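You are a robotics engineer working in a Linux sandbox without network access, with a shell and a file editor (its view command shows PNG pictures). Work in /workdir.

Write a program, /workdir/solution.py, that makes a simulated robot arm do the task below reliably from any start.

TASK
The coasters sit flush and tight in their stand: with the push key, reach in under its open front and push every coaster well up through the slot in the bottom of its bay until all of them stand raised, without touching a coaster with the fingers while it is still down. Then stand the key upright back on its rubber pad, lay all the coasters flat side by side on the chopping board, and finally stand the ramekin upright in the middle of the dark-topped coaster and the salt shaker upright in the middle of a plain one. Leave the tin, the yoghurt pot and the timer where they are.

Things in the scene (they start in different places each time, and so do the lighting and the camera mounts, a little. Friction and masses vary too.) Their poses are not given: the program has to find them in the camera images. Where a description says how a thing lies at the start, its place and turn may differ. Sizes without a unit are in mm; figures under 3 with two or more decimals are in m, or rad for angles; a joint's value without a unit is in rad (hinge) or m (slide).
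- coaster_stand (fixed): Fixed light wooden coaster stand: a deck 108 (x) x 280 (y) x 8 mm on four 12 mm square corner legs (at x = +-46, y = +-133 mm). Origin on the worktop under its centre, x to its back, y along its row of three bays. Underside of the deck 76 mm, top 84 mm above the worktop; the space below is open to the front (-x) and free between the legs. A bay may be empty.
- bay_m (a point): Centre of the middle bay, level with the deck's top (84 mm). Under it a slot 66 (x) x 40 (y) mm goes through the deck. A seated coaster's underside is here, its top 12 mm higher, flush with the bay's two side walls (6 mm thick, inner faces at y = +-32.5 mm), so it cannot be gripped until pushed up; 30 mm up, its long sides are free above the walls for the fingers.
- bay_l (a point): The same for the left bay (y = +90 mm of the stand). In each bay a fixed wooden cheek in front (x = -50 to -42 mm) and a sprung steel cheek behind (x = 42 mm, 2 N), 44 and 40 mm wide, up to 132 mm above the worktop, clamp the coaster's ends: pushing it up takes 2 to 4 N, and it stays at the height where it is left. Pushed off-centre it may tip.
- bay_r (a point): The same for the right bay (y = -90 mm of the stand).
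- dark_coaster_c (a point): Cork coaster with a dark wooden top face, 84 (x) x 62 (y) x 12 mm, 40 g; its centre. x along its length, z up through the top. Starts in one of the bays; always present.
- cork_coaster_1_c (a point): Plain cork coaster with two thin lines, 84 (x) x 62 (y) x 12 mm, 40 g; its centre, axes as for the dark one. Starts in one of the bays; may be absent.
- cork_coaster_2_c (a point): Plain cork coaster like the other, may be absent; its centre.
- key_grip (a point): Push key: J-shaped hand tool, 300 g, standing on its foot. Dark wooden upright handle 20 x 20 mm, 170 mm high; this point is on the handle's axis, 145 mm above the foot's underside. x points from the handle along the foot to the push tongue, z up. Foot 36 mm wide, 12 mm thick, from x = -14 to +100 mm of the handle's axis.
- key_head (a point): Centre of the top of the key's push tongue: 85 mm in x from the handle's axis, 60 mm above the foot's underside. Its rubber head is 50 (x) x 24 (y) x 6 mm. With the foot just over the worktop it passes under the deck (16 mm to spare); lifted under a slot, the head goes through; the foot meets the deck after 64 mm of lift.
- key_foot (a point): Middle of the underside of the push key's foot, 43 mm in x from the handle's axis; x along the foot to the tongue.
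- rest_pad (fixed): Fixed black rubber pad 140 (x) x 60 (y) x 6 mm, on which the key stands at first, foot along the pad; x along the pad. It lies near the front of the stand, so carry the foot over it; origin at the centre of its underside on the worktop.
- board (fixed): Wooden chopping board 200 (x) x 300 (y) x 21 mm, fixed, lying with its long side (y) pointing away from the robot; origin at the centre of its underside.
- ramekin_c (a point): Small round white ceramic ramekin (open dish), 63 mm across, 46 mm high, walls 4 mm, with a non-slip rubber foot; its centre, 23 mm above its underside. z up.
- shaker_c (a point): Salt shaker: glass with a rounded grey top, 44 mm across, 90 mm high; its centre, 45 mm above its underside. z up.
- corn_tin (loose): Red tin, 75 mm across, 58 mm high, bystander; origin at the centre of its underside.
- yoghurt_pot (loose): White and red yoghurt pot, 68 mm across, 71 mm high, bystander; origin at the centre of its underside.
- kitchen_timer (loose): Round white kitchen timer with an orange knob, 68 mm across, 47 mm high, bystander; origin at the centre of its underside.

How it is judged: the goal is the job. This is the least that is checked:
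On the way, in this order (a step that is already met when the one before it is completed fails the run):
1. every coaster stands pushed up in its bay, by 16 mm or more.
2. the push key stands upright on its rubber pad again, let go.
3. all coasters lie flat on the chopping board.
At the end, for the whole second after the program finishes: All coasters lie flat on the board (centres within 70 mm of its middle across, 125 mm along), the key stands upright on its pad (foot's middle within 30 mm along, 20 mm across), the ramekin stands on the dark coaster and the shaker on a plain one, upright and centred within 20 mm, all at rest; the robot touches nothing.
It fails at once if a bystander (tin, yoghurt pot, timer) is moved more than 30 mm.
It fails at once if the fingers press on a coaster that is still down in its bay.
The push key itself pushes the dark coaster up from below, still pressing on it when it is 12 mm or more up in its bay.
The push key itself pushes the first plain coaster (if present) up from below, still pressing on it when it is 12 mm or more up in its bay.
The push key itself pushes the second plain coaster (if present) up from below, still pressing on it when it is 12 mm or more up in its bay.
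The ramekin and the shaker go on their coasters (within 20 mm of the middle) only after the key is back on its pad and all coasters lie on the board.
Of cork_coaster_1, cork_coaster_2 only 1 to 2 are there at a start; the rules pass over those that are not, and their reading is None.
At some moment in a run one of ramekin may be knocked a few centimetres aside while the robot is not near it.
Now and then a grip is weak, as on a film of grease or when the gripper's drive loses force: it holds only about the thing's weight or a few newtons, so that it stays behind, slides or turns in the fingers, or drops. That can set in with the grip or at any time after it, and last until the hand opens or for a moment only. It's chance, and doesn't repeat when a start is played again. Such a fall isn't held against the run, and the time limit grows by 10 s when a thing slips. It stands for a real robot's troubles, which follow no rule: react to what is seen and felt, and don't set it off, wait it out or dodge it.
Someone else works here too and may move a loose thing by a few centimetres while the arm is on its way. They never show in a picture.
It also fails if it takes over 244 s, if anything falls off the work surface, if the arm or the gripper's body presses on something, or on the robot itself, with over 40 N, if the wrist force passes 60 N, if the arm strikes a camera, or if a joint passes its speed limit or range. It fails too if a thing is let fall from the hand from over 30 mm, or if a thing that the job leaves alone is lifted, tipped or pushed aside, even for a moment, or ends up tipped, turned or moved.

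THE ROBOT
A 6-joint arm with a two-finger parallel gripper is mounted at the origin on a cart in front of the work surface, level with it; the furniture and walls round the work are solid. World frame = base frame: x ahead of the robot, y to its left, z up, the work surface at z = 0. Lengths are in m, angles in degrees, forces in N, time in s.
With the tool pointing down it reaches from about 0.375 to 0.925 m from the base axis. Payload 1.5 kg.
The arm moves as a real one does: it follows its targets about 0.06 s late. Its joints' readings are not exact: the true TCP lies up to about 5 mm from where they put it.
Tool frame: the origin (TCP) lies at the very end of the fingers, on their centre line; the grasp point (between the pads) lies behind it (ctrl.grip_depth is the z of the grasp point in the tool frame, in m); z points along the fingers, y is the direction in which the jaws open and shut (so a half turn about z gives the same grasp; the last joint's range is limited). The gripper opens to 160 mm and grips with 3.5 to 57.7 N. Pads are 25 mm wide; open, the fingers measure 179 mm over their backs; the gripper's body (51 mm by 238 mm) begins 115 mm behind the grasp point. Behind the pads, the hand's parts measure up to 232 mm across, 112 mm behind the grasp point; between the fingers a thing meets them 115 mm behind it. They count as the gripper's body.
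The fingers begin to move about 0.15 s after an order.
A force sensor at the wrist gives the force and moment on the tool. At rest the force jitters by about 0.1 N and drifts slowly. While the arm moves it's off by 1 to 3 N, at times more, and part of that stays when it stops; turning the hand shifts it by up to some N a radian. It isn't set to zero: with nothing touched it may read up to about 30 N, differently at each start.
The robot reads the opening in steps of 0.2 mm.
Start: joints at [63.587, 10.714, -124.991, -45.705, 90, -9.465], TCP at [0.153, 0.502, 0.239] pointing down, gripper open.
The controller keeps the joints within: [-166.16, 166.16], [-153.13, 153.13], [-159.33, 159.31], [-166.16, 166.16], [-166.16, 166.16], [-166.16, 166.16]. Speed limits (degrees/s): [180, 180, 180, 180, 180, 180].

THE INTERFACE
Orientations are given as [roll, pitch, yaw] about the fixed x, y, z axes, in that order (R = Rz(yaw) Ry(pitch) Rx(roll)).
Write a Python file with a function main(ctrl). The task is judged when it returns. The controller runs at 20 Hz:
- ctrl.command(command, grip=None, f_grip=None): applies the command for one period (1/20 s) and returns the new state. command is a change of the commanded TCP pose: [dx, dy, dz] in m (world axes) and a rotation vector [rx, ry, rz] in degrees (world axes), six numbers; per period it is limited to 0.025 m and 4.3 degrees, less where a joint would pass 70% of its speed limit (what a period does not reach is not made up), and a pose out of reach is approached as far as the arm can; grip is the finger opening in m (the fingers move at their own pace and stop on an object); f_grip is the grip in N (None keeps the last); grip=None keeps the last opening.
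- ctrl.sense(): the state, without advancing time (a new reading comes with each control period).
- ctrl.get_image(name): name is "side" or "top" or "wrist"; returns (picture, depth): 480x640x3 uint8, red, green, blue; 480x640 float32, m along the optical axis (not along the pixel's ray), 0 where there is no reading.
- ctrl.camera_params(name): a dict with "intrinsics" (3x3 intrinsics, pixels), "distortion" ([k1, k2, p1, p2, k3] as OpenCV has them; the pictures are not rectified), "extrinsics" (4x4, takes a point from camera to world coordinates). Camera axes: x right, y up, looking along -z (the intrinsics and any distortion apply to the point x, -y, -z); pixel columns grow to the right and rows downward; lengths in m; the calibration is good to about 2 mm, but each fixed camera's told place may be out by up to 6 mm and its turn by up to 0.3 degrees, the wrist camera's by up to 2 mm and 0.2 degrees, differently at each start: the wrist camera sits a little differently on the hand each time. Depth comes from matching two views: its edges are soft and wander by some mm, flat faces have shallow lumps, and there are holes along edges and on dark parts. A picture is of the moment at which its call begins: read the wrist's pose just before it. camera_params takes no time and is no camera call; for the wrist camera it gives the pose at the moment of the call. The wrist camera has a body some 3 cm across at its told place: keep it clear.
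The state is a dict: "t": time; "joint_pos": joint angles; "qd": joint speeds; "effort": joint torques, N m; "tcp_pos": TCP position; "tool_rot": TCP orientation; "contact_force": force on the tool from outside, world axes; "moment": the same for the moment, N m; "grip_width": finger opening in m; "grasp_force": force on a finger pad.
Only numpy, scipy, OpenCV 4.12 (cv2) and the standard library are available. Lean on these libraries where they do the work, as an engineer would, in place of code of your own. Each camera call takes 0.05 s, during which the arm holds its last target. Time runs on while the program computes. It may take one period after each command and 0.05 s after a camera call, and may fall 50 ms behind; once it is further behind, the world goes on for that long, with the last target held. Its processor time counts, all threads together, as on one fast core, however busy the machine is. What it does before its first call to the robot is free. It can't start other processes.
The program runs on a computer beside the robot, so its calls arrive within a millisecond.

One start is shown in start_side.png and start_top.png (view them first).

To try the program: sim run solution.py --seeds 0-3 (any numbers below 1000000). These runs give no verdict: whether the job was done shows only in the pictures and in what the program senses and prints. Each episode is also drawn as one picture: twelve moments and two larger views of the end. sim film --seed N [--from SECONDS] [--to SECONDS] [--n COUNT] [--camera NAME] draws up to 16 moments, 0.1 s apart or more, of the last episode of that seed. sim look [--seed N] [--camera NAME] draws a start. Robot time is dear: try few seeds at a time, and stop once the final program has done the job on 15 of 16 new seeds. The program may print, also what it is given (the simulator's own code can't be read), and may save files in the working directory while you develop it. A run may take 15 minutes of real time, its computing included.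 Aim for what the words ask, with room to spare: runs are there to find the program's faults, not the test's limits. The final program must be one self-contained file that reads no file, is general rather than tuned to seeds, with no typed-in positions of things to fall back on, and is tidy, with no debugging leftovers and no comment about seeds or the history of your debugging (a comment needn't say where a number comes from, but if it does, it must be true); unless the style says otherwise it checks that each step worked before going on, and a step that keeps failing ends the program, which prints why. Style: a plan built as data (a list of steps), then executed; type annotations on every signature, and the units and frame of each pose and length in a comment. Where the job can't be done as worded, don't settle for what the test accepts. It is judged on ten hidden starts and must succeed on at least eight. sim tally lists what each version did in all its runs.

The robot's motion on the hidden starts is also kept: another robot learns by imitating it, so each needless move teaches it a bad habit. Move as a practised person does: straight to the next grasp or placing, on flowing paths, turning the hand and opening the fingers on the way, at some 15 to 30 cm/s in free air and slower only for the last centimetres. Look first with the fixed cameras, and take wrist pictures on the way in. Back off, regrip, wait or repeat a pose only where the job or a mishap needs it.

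View /workdir/start_side.png

View /workdir/start_top.png

```bash
cd /workdir; ls -la; sim --help; sim run --help; sim film --help; sim look --help; nproc; python3 -c "import numpy, scipy, cv2; print(numpy.__version__, scipy.__version__, cv2.__version__)"; python3 --version; python3 -c "import matplotlib"
```

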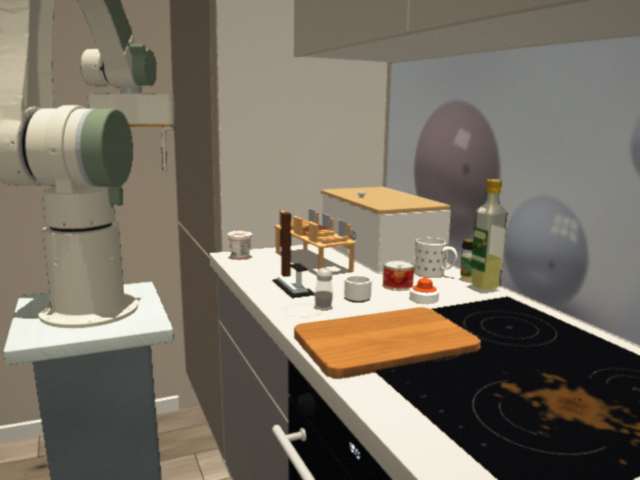

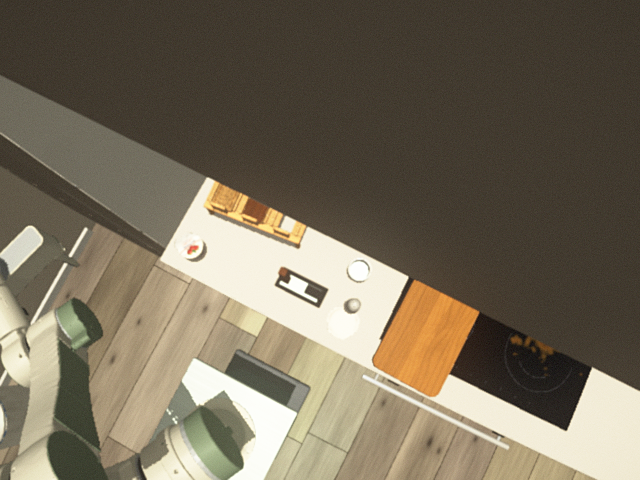

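```text
total 904
drwxr-xr-x  3 agent agent   4096 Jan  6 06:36 .
drwxr-xr-x 23 root  root    4096 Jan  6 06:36 ..
drwxr-xr-x  2 agent agent   4096 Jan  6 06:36 pics
-rw-r--r--  1 agent agent 386910 Jan  1  1970 start_side.png
-rw-r--r--  1 agent agent 523784 Jan  1  1970 start_top.png
usage: sim [-h] {run,look,film,tally} ...

positional arguments:
  {run,look,film,tally}

options:
  -h, --help            show this help message and exit
usage: sim run [-h] [--seeds SEEDS] [--film] program

positional arguments:
  program

options:
  -h, --help     show this help message and exit
  --seeds SEEDS
  --film
usage: sim film [-h] [--seed SEED] [--from START] [--to STOP] [--n N]
                [--camera CAMERA]

options:
  -h, --help       show this help message and exit
  --seed SEED
  --from START
  --to STOP
  --n N
  --camera CAMERA
usage: sim look [-h] [--seed SEED] [--camera CAMERA]

options:
  -h, --help       show this help message and exit
  --seed SEED
  --camera CAMERA
4
2.3.5 1.16.1 4.12.0
Python 3.13.15
Traceback (most recent call last):
  File "<string>", line 1, in <module>
    import matplotlib
ModuleNotFoundError: No module named 'matplotlib'
```

```bash
cd /workdir; for s in 0 1 2 3; do sim look --seed $s; done; sim look --seed 0 --camera wrist; ls -la pics; sim tally
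```

```text
picture: /workdir/pics/look_1.png
picture: /workdir/pics/look_2.png
picture: /workdir/pics/look_3.png
picture: /workdir/pics/look_4.png
picture: /workdir/pics/look_5.png
total 1964
drwxr-xr-x 2 agent agent   4096 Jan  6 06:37 .
drwxr-xr-x 3 agent agent   4096 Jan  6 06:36 ..
-rw-r--r-- 1 agent agent 383823 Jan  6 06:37 look_1.png
-rw-r--r-- 1 agent agent 388363 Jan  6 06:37 look_2.png
-rw-r--r-- 1 agent agent 386160 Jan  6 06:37 look_3.png
-rw-r--r-- 1 agent agent 385945 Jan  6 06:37 look_4.png
-rw-r--r-- 1 agent agent 447948 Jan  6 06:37 look_5.png
no runs yet
```

```bash
cd /workdir; python3 -c "
import cv2,numpy as np
im=[cv2.imread(f'pics/look_{i}.png') for i in range(1,6)]
print([i.shape for i in im])
cv2.imwrite('m.png',np.vstack([np.hstack(im[:2]),np.hstack(im[2:4])]))"
```

View /workdir/m.png

View /workdir/pics/look_5.png

```text
[(480, 640, 3), (480, 640, 3), (480, 640, 3), (480, 640, 3), (480, 640, 3)]
```

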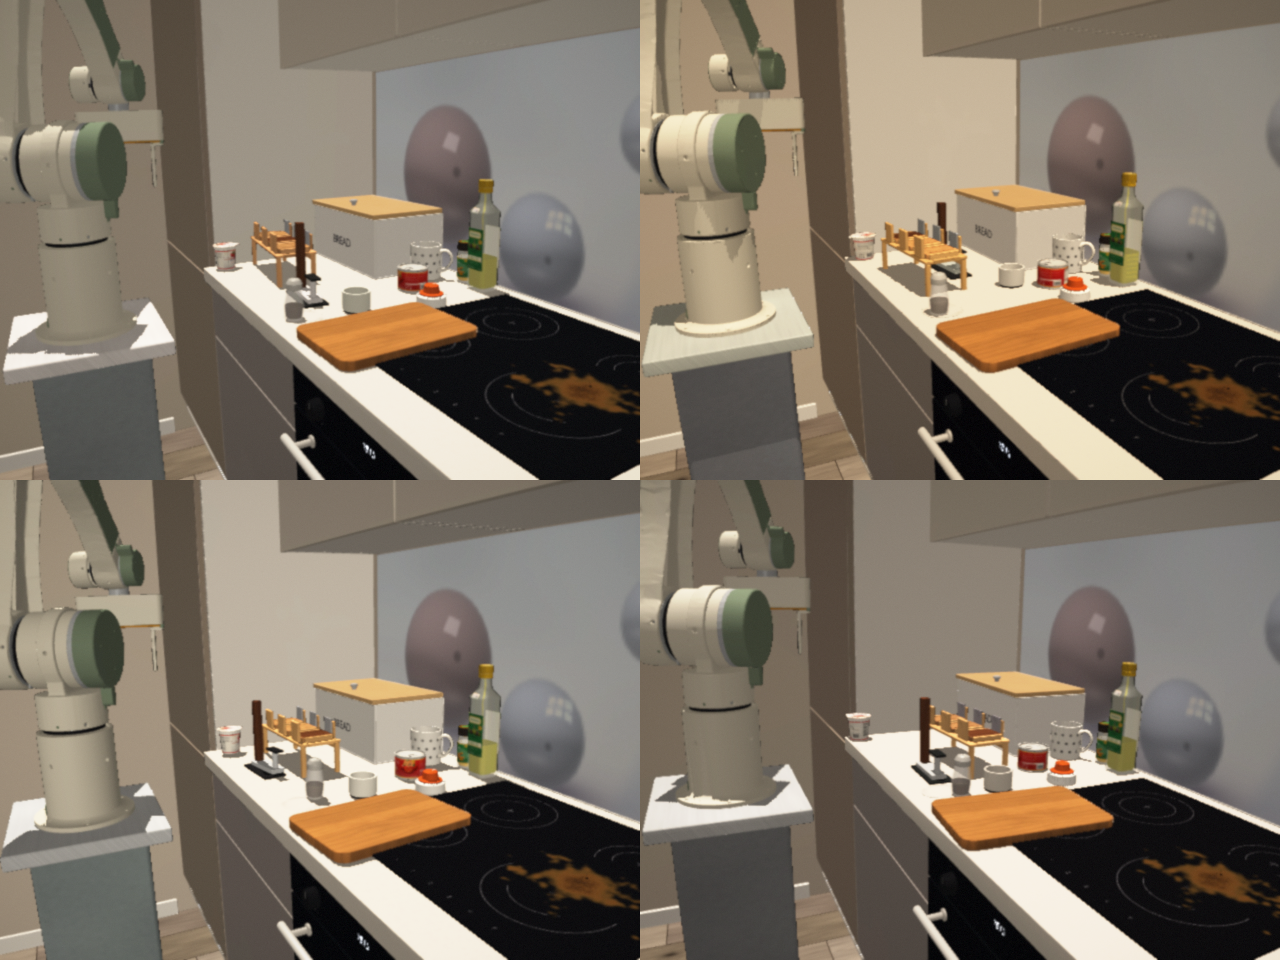

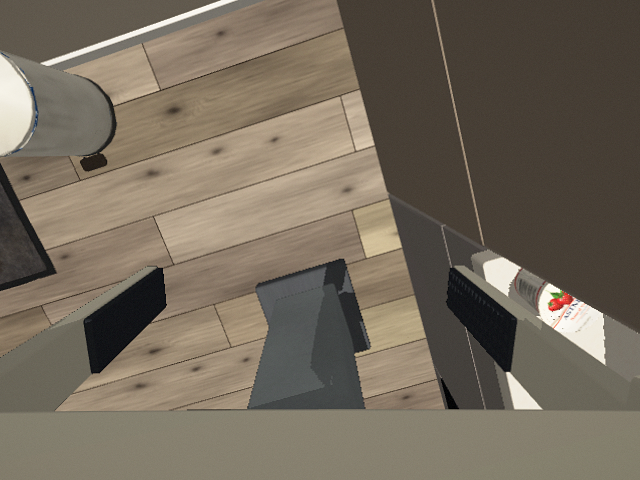

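```bash
cd /workdir; mkdir -p data; cat > probe.py <<'E'
import numpy as np, pickle, os, time
def main(ctrl):
    d={'state':ctrl.sense(),'grip_depth':ctrl.grip_depth}
    for n in ['side','top','wrist']:
        p=ctrl.camera_params(n); im,dp=ctrl.get_image(n); d[n]=(im,dp,p)
    d['side2']=ctrl.get_image('side'); d['top2']=ctrl.get_image('top')
    print(d['state'],ctrl.grip_depth,[a for a in dir(ctrl) if not a.startswith('_')])
    for n in ['side','top','wrist']: print(n,d[n][2])
    fn=f'/workdir/data/p_{time.time():.3f}.pkl'
    pickle.dump(d,open(fn,'wb')); print(fn)
E
time sim run probe.py --seeds 0-1; ls data pics
```

```text
seed 0: ran (1.55 s)
  peaks (forces smoothed over 0.04 s; joint_speed as a share of its limit): {'wrist_N': 0.03, 'joint_speed': 0.0}
  printed:
    {'t': 0.0, 'joint_pos': array([  63.58531635,   11.02880599, -124.9924895 ,  -45.37474161,
             90.00447808,   -9.4689822 ]), 'qd': array([ 0.02268537, -0.01612817, -0.04011901, -0.07364496, -0.07982697,
           -0.0018617 ]), 'effort': array([-9.92711330e-02, -3.19474951e+01,  2.16152753e+01, -4.97305657e+00,
           -1.55281002e-02,  4.33272885e-03]), 'tcp_pos': array([0.15206879, 0.50025091, 0.23447952]), 'tool_rot': array([-179.88921163,    0.63700738,   73.05488916]), 'contact_force': array([ 2.84032497,  5.31562928, -8.89452635]), 'moment': array([ 0.13775175, -0.16945873, -0.0568071 ]), 'grasp_force': 0.0, 'grip_width': 0.160056} -0.0115 ['PlanningError', 'camera_params', 'command', 'get_image', 'grip_depth', 'sense']
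    side {'intrinsics': array([[547.79425317,   0.        , 332.97245924],
           [  0.        , 547.79425317, 244.55971649],
           [  0.        ,   0.        ,   1.        ]]), 'distortion': array([-0.07868527,  0.        ,  0.        ,  0.        ,  0.        ]), 'extrinsics': array([[ 0.88972227,  0.11494646, -0.44179361, -0.02011817],
           [-0.45593199,  0.17539329, -0.8725613 , -1.17599281],
           [-0.0228102 ,  0.97776506,  0.20845908,  0.38753617],
           [ 0.        ,  0.        ,  0.        ,  1.        ]])}
    top {'intrinsics': array([[508.72943176,   0.        , 318.99956389],
           [  0.        , 508.72943176, 239.85949416],
           [  0.        ,   0.        ,   1.        ]]), 'distortion': array([-0.13033362,  0.        ,  0.        ,  0.        ,  0.        ]), 'extrinsics': array([[ 4.06056068e-01,  8.93387686e-01, -1.92293815e-01,
             3.23536805e-01],
           [-9.13847904e-01,  3.97123942e-01, -8.47029143e-02,
            -1.14818751e-01],
           [ 6.91937393e-04,  2.10121432e-01,  9.77675051e-01,
             1.39719967e+00],
           [ 0.00000000e+00,  0.00000000e+00,  0.00000000e+00,
             1.00000000e+00]])}
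    wrist {'intrinsics': array([[366.83994459,   0.        , 316.93375309],
           [  0.        , 366.83994459, 240.07881226],
           [  0.        ,   0.        ,   1.        ]]), 'distortion': array([0.01409746, 0.        , 0.        , 0.        , 0.        ]), 'extrinsics': array([[ 0.95642914,  0.28319017,  0.07103965,  0.18066975],
           [-0.29195786,  0.92931284,  0.22613769,  0.56968308],
           [-0.00197809, -0.23702526,  0.97150147,  0.43274718],
           [ 0.        ,  0.        ,  0.        ,  1.        ]])}
    /workdir/data/p_1799217510.625.pkl
seed 1: ran (1.55 s)
  peaks (forces smoothed over 0.04 s; joint_speed as a share of its limit): {'wrist_N': 0.03, 'joint_speed': 0.0}
  printed:
    {'t': 0.0, 'joint_pos': array([  63.58705189,   11.03039653, -124.99490986,  -45.37646915,
             90.00496835,   -9.46439161]), 'qd': array([-0.02073324,  0.01447891, -0.03085857, -0.05012675,  0.04099346,
            0.05292261]), 'effort': array([-9.69142819e-02, -3.19617470e+01,  2.16206545e+01, -4.97144253e+00,
           -3.51811151e-03,  1.01063695e-02]), 'tcp_pos': array([0.15204422, 0.50024185, 0.23445295]), 'tool_rot': array([-179.88840356,    0.63918791,   73.05203785]), 'contact_force': array([ 0.75194658, -5.16984045, -2.29633395]), 'moment': array([-0.05439345,  0.02042149, -0.05678392]), 'grasp_force': 0.0, 'grip_width': 0.160056} -0.0115 ['PlanningError', 'camera_params', 'command', 'get_image', 'grip_depth', 'sense']
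    side {'intrinsics': array([[547.79425317,   0.        , 332.97245924],
           [  0.        , 547.79425317, 244.55971649],
           [  0.        ,   0.        ,   1.        ]]), 'distortion': array([-0.07868527,  0.        ,  0.        ,  0.        ,  0.        ]), 'extrinsics': array([[ 0.89434575,  0.11680063, -0.43186028, -0.00253587],
           [-0.44725798,  0.21121938, -0.86910683, -1.1710012 ],
           [-0.01029497,  0.97043495,  0.24114317,  0.41073873],
           [ 0.        ,  0.        ,  0.        ,  1.        ]])}
    top {'intrinsics': array([[508.72943176,   0.        , 318.99956389],
           [  0.        , 508.72943176, 239.85949416],
           [  0.        ,   0.        ,   1.        ]]), 'distortion': array([-0.13033362,  0.        ,  0.        ,  0.        ,  0.        ]), 'extrinsics': array([[-0.01916311,  0.98560276, -0.167988  ,  0.32331303],
           [-0.99623291, -0.03303563, -0.08017882, -0.12550935],
           [-0.08457406,  0.1658187 ,  0.98252297,  1.39271592],
           [ 0.        ,  0.        ,  0.        ,  1.        ]])}
    wrist {'intrinsics': array([[366.83994459,   0.        , 316.93375309],
           [  0.        , 366.83994459, 240.07881226],
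           [  0.        ,   0.        ,   1.        ]]), 'distortion': array([0.01409746, 0.        , 0.        , 0.        , 0.        ]), 'extrinsics': array([[ 0.95642914,  0.28319017,  0.07103965,  0.1806704 ],
           [-0.29195786,  0.92931284,  0.22613769,  0.5696828 ],
           [-0.00197809, -0.23702526,  0.97150147,  0.43274801],
           [ 0.        ,  0.        ,  0.        ,  1.        ]])}
    /workdir/data/p_1799217510.728.pkl
2 run
data:
p_1799217510.625.pkl
p_1799217510.728.pkl

pics:
look_1.png
look_2.png
look_3.png
look_4.png
look_5.png

real	0m11.916s
user	0m0.029s
sys	0m0.013s
```

```bash
cd /workdir; sed -i '/print(d\[/d;/for n in .*print/d' probe.py; sim run probe.py --seeds 2-15 | grep -v -e peaks -e printed; i=0; for f in $(ls data/p_*.pkl); do mv $f data/s$i.pkl; i=$((i+1)); done; ls data
cat > viz.py <<'E'
import numpy as np, cv2, pickle
def cloud(dp,p):
    v,u=np.mgrid[:480,:640]
    xy=cv2.undistortPoints(np.stack([u,v],-1).reshape(-1,1,2).astype(np.float32),p['intrinsics'],p['distortion']).reshape(480,640,2)
    c=np.stack([xy[...,0]*dp,-xy[...,1]*dp,-dp],-1)
    E=p['extrinsics']; return c@E[:3,:3].T+E[:3,3]
def ortho(P,im,ok,res=0.002,x=(0.1,1.1),y=(-0.6,0.6),zmax=0.3):
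    ok=ok&(P[...,2]<zmax)&(P[...,2]>-0.03)
    p=P[ok];c=im[ok];o=np.argsort(p[:,2]);p=p[o];c=c[o]
    H=int((x[1]-x[0])/res);W=int((y[1]-y[0])/res)
    r=((x[1]-p[:,0])/res).astype(int);q=((y[1]-p[:,1])/res).astype(int)
    k=(r>=0)&(r<H)&(q>=0)&(q<W)
    out=np.zeros((H,W,3),np.uint8);out[:]=(60,0,60);h=np.zeros((H,W,3),np.uint8)
    out[r[k],q[k]]=c[k][:,::-1]
    h[r[k],q[k]]=cv2.applyColorMap(np.clip((p[k,2]+0.02)/0.2*255,0,255).astype(np.uint8)[:,None],cv2.COLORMAP_TURBO)[:,0]
    return out,h
E
python3 -c "
from viz import *
rows=[]
for s in range(16):
    d=pickle.load(open(f'data/s{s}.pkl','rb'))
    im,dp,p=d['top']; 
    # rectify on plane z=0.04
    X,Y=np.meshgrid(np.arange(0.9,0.2,-0.0025),np.arange(0.55,-0.55,-0.0025),indexing='ij')
    E=np.linalg.inv(p['extrinsics']);c=np.stack([X,Y,0*X+.04],-1)@E[:3,:3].T+E[:3,3]
    uv=cv2.projectPoints((c*[1,-1,-1]).reshape(-1,3),np.zeros(3),np.zeros(3),p['intrinsics'],p['distortion'])[0].reshape(*X.shape,2).astype(np.float32)
    o=cv2.remap(im[...,::-1].copy(),uv,None,cv2.INTER_CUBIC);cv2.putText(o,str(s),(5,20),0,.7,(0,255,0),2);rows.append(o)
cv2.imwrite('m.png',np.vstack([np.hstack(rows[i:i+4]) for i in range(0,16,4)]))
rows=[]
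for s in range(16):
    d=pickle.load(open(f'data/s{s}.pkl','rb'))
    rows.append(cv2.resize(d['side'][0][170:390,190:520,::-1],None,fx=1.4,fy=1.4,interpolation=cv2.INTER_CUBIC))
cv2.imwrite('m2.png',np.vstack([np.hstack(rows[i:i+4]) for i in range(0,16,4)]))
"
```

View /workdir/m.png

View /workdir/m2.png

```text
seed 2: ran (1.55 s)
    /workdir/data/p_1799217545.346.pkl
seed 3: ran (1.55 s)
    /workdir/data/p_1799217546.046.pkl
seed 4: ran (1.64 s, 0.09 s of it while the program computed)
    /workdir/data/p_1799217553.546.pkl
seed 5: ran (1.55 s)
    /workdir/data/p_1799217553.920.pkl
seed 6: ran (1.55 s)
    /workdir/data/p_1799217563.168.pkl
seed 7: ran (1.77 s, 0.22 s of it while the program computed)
    /workdir/data/p_1799217565.927.pkl
seed 8: ran (1.55 s)
    /workdir/data/p_1799217573.488.pkl
seed 9: ran (1.62 s, 0.07 s of it while the program computed)
    /workdir/data/p_1799217573.108.pkl
seed 10: ran (1.97 s, 0.42 s of it while the program computed)
    /workdir/data/p_1799217580.636.pkl
seed 11: ran (1.55 s)
    /workdir/data/p_1799217582.214.pkl
seed 12: ran (1.55 s)
    /workdir/data/p_1799217588.860.pkl
seed 13: ran (1.74 s, 0.19 s of it while the program computed)
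    /workdir/data/p_1799217592.661.pkl
seed 14: ran (1.55 s)
    /workdir/data/p_1799217597.634.pkl
seed 15: ran (1.55 s)
    /workdir/data/p_1799217598.732.pkl
14 run
s0.pkl
s1.pkl
s10.pkl
s11.pkl
s12.pkl
s13.pkl
s14.pkl
s15.pkl
s2.pkl
s3.pkl
s4.pkl
s5.pkl
s6.pkl
s7.pkl
s8.pkl
s9.pkl
```

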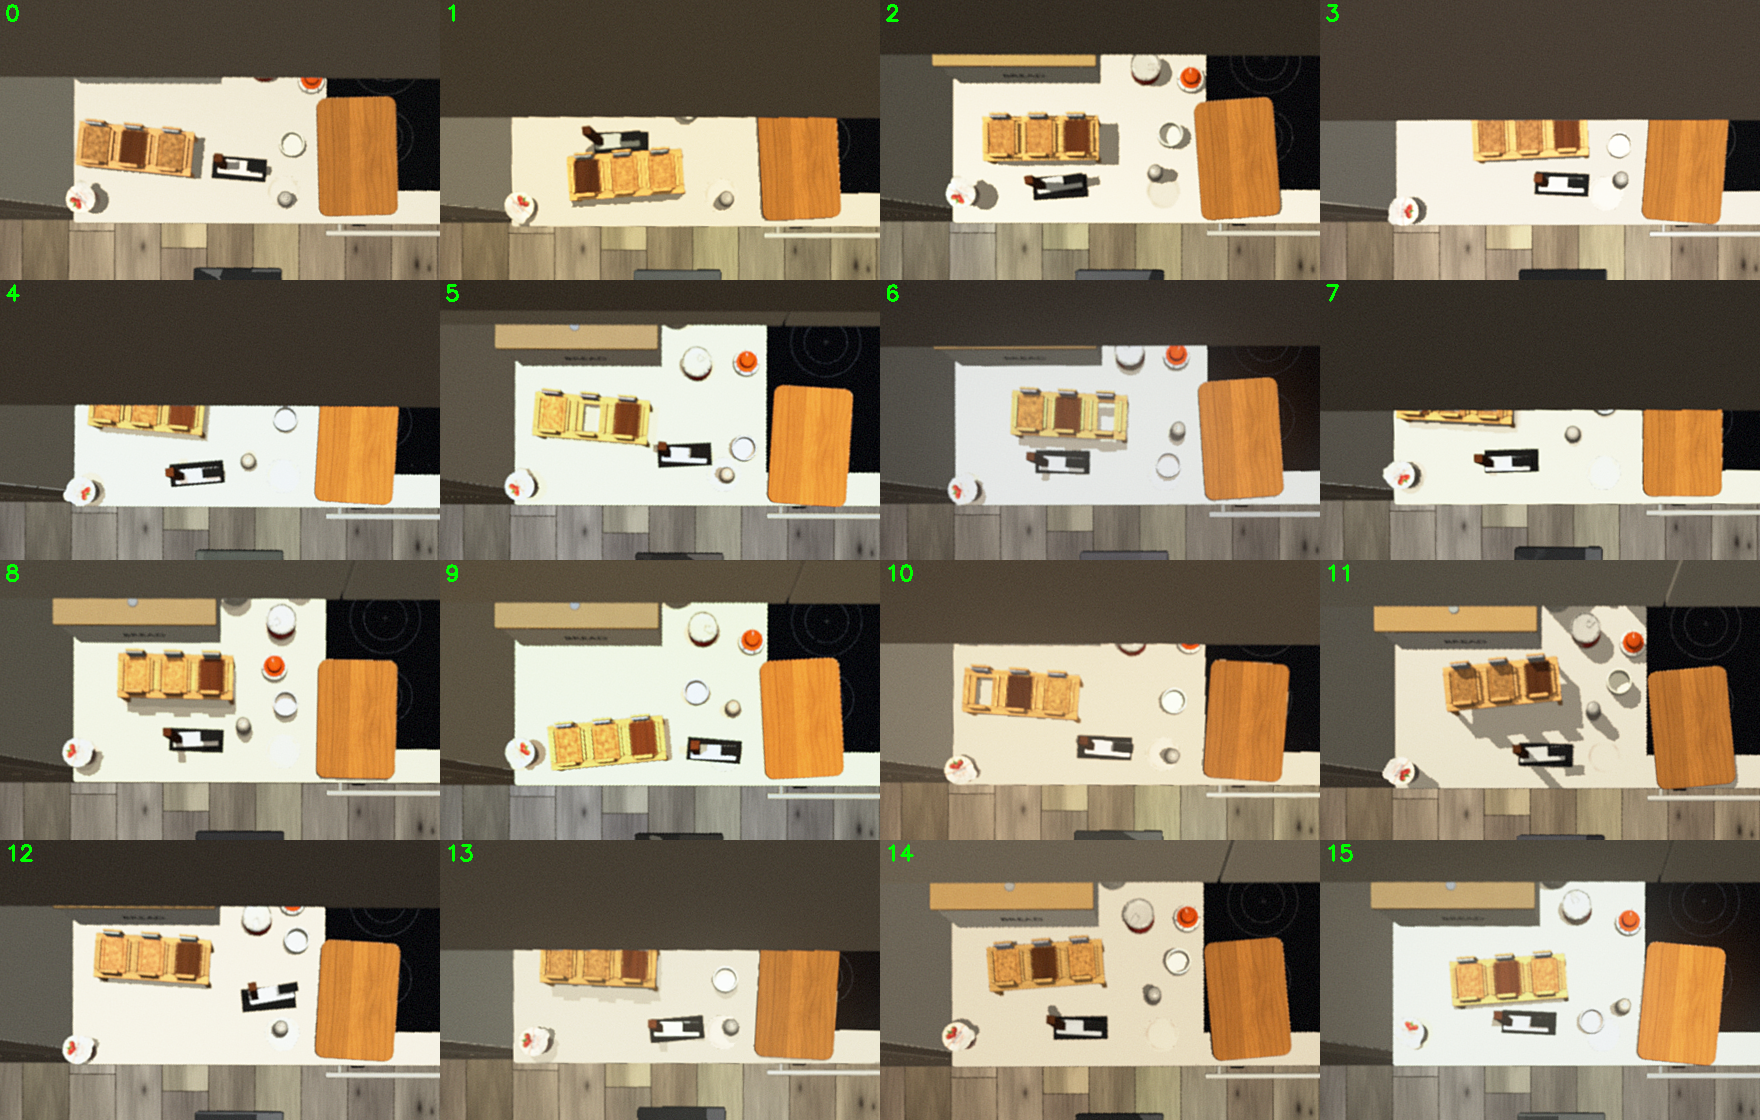

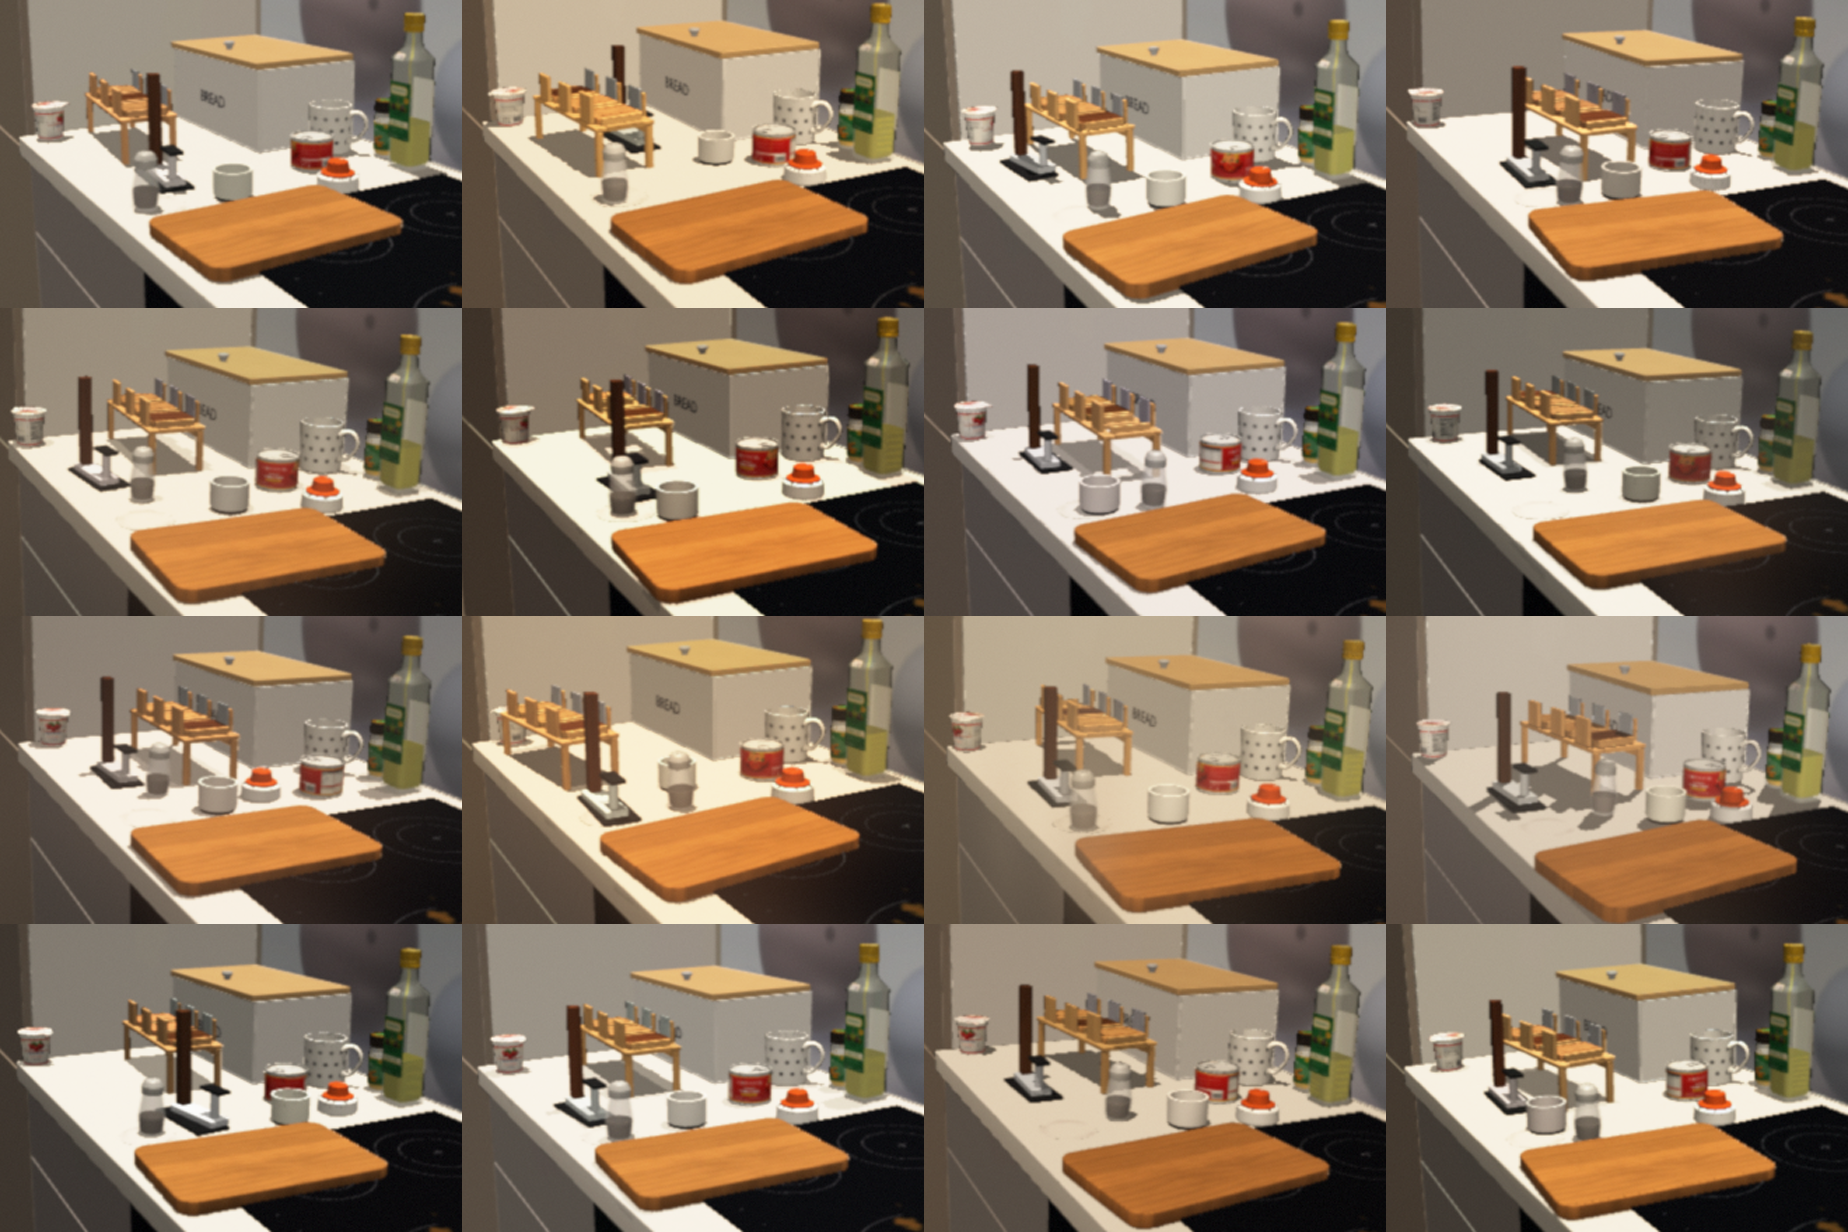

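```bash
cd /workdir; mv data/s8.pkl t; mv data/s9.pkl data/s8.pkl; mv t data/s9.pkl; python3 -c "
from viz import *
rows=[]
for s in [1,5,7]:
    d=pickle.load(open(f'data/s{s}.pkl','rb'))
    r=[]
    for n in ['side','top']:
        im,dp,p=d[n];P=cloud(dp,p);o,h=ortho(P,im,dp>0,res=0.003,y=(-0.65,0.65));r+=[o,h]
    rows.append(np.hstack(r))
cv2.imwrite('m.png',np.vstack(rows))
d=pickle.load(open(f'data/s5.pkl','rb'))
r=[]
for n in ['side','top']:
    im,dp,p=d[n];P=cloud(dp,p)
    h=cv2.applyColorMap(np.clip((P[...,2]+0.02)/0.2*255,0,255).astype(np.uint8),cv2.COLORMAP_TURBO);h[dp==0]=0
    r.append(np.hstack([im[...,::-1],h]))
cv2.imwrite('m2.png',cv2.resize(np.vstack(r),None,fx=1.5,fy=1.5,interpolation=cv2.INTER_NEAREST))
im,dp,p=d['side'];P=cloud(dp,p)
for u,v in [(300,10),(300,40),(400,20),(500,10),(400,50),(380,65),(200,100),(250,100),(300,100),(500,100),(190,200),(380,200),(350,230)]: print((u,v),P[v,u].round(3))
im,dp,p=d['top'];P=cloud(dp,p)
k=(P[...,2]>0.4)&(P[...,0]>0.4)&(dp>0);print(np.percentile(P[k],[0.1,1,50,99],axis=0))
"
```

View /workdir/m.png

View /workdir/m2.png

```text
(300, 10) [0.598 0.27  0.706]
(300, 40) [0.597 0.274 0.628]
(400, 20) [ 0.598 -0.239  0.593]
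(500, 10) [ 0.645 -0.465  0.575]
(400, 50) [0.751 0.007 0.574]
(380, 65) [0.888 0.342 0.576]
(200, 100) [0.351 0.452 0.477]
(250, 100) [0.48  0.381 0.473]
(300, 100) [0.637 0.385 0.472]
(500, 100) [ 0.93  -0.151  0.449]
(190, 200) [0.359 0.765 0.149]
(380, 200) [0.803 0.198 0.179]
(350, 230) [0.691 0.174 0.105]
[[ 0.40022078 -0.60313222  0.40052665]
 [ 0.40230281 -0.55153636  0.40804251]
 [ 0.50269761  0.37785261  0.62276773]
 [ 0.62588975  0.38199733  0.89316316]]
```

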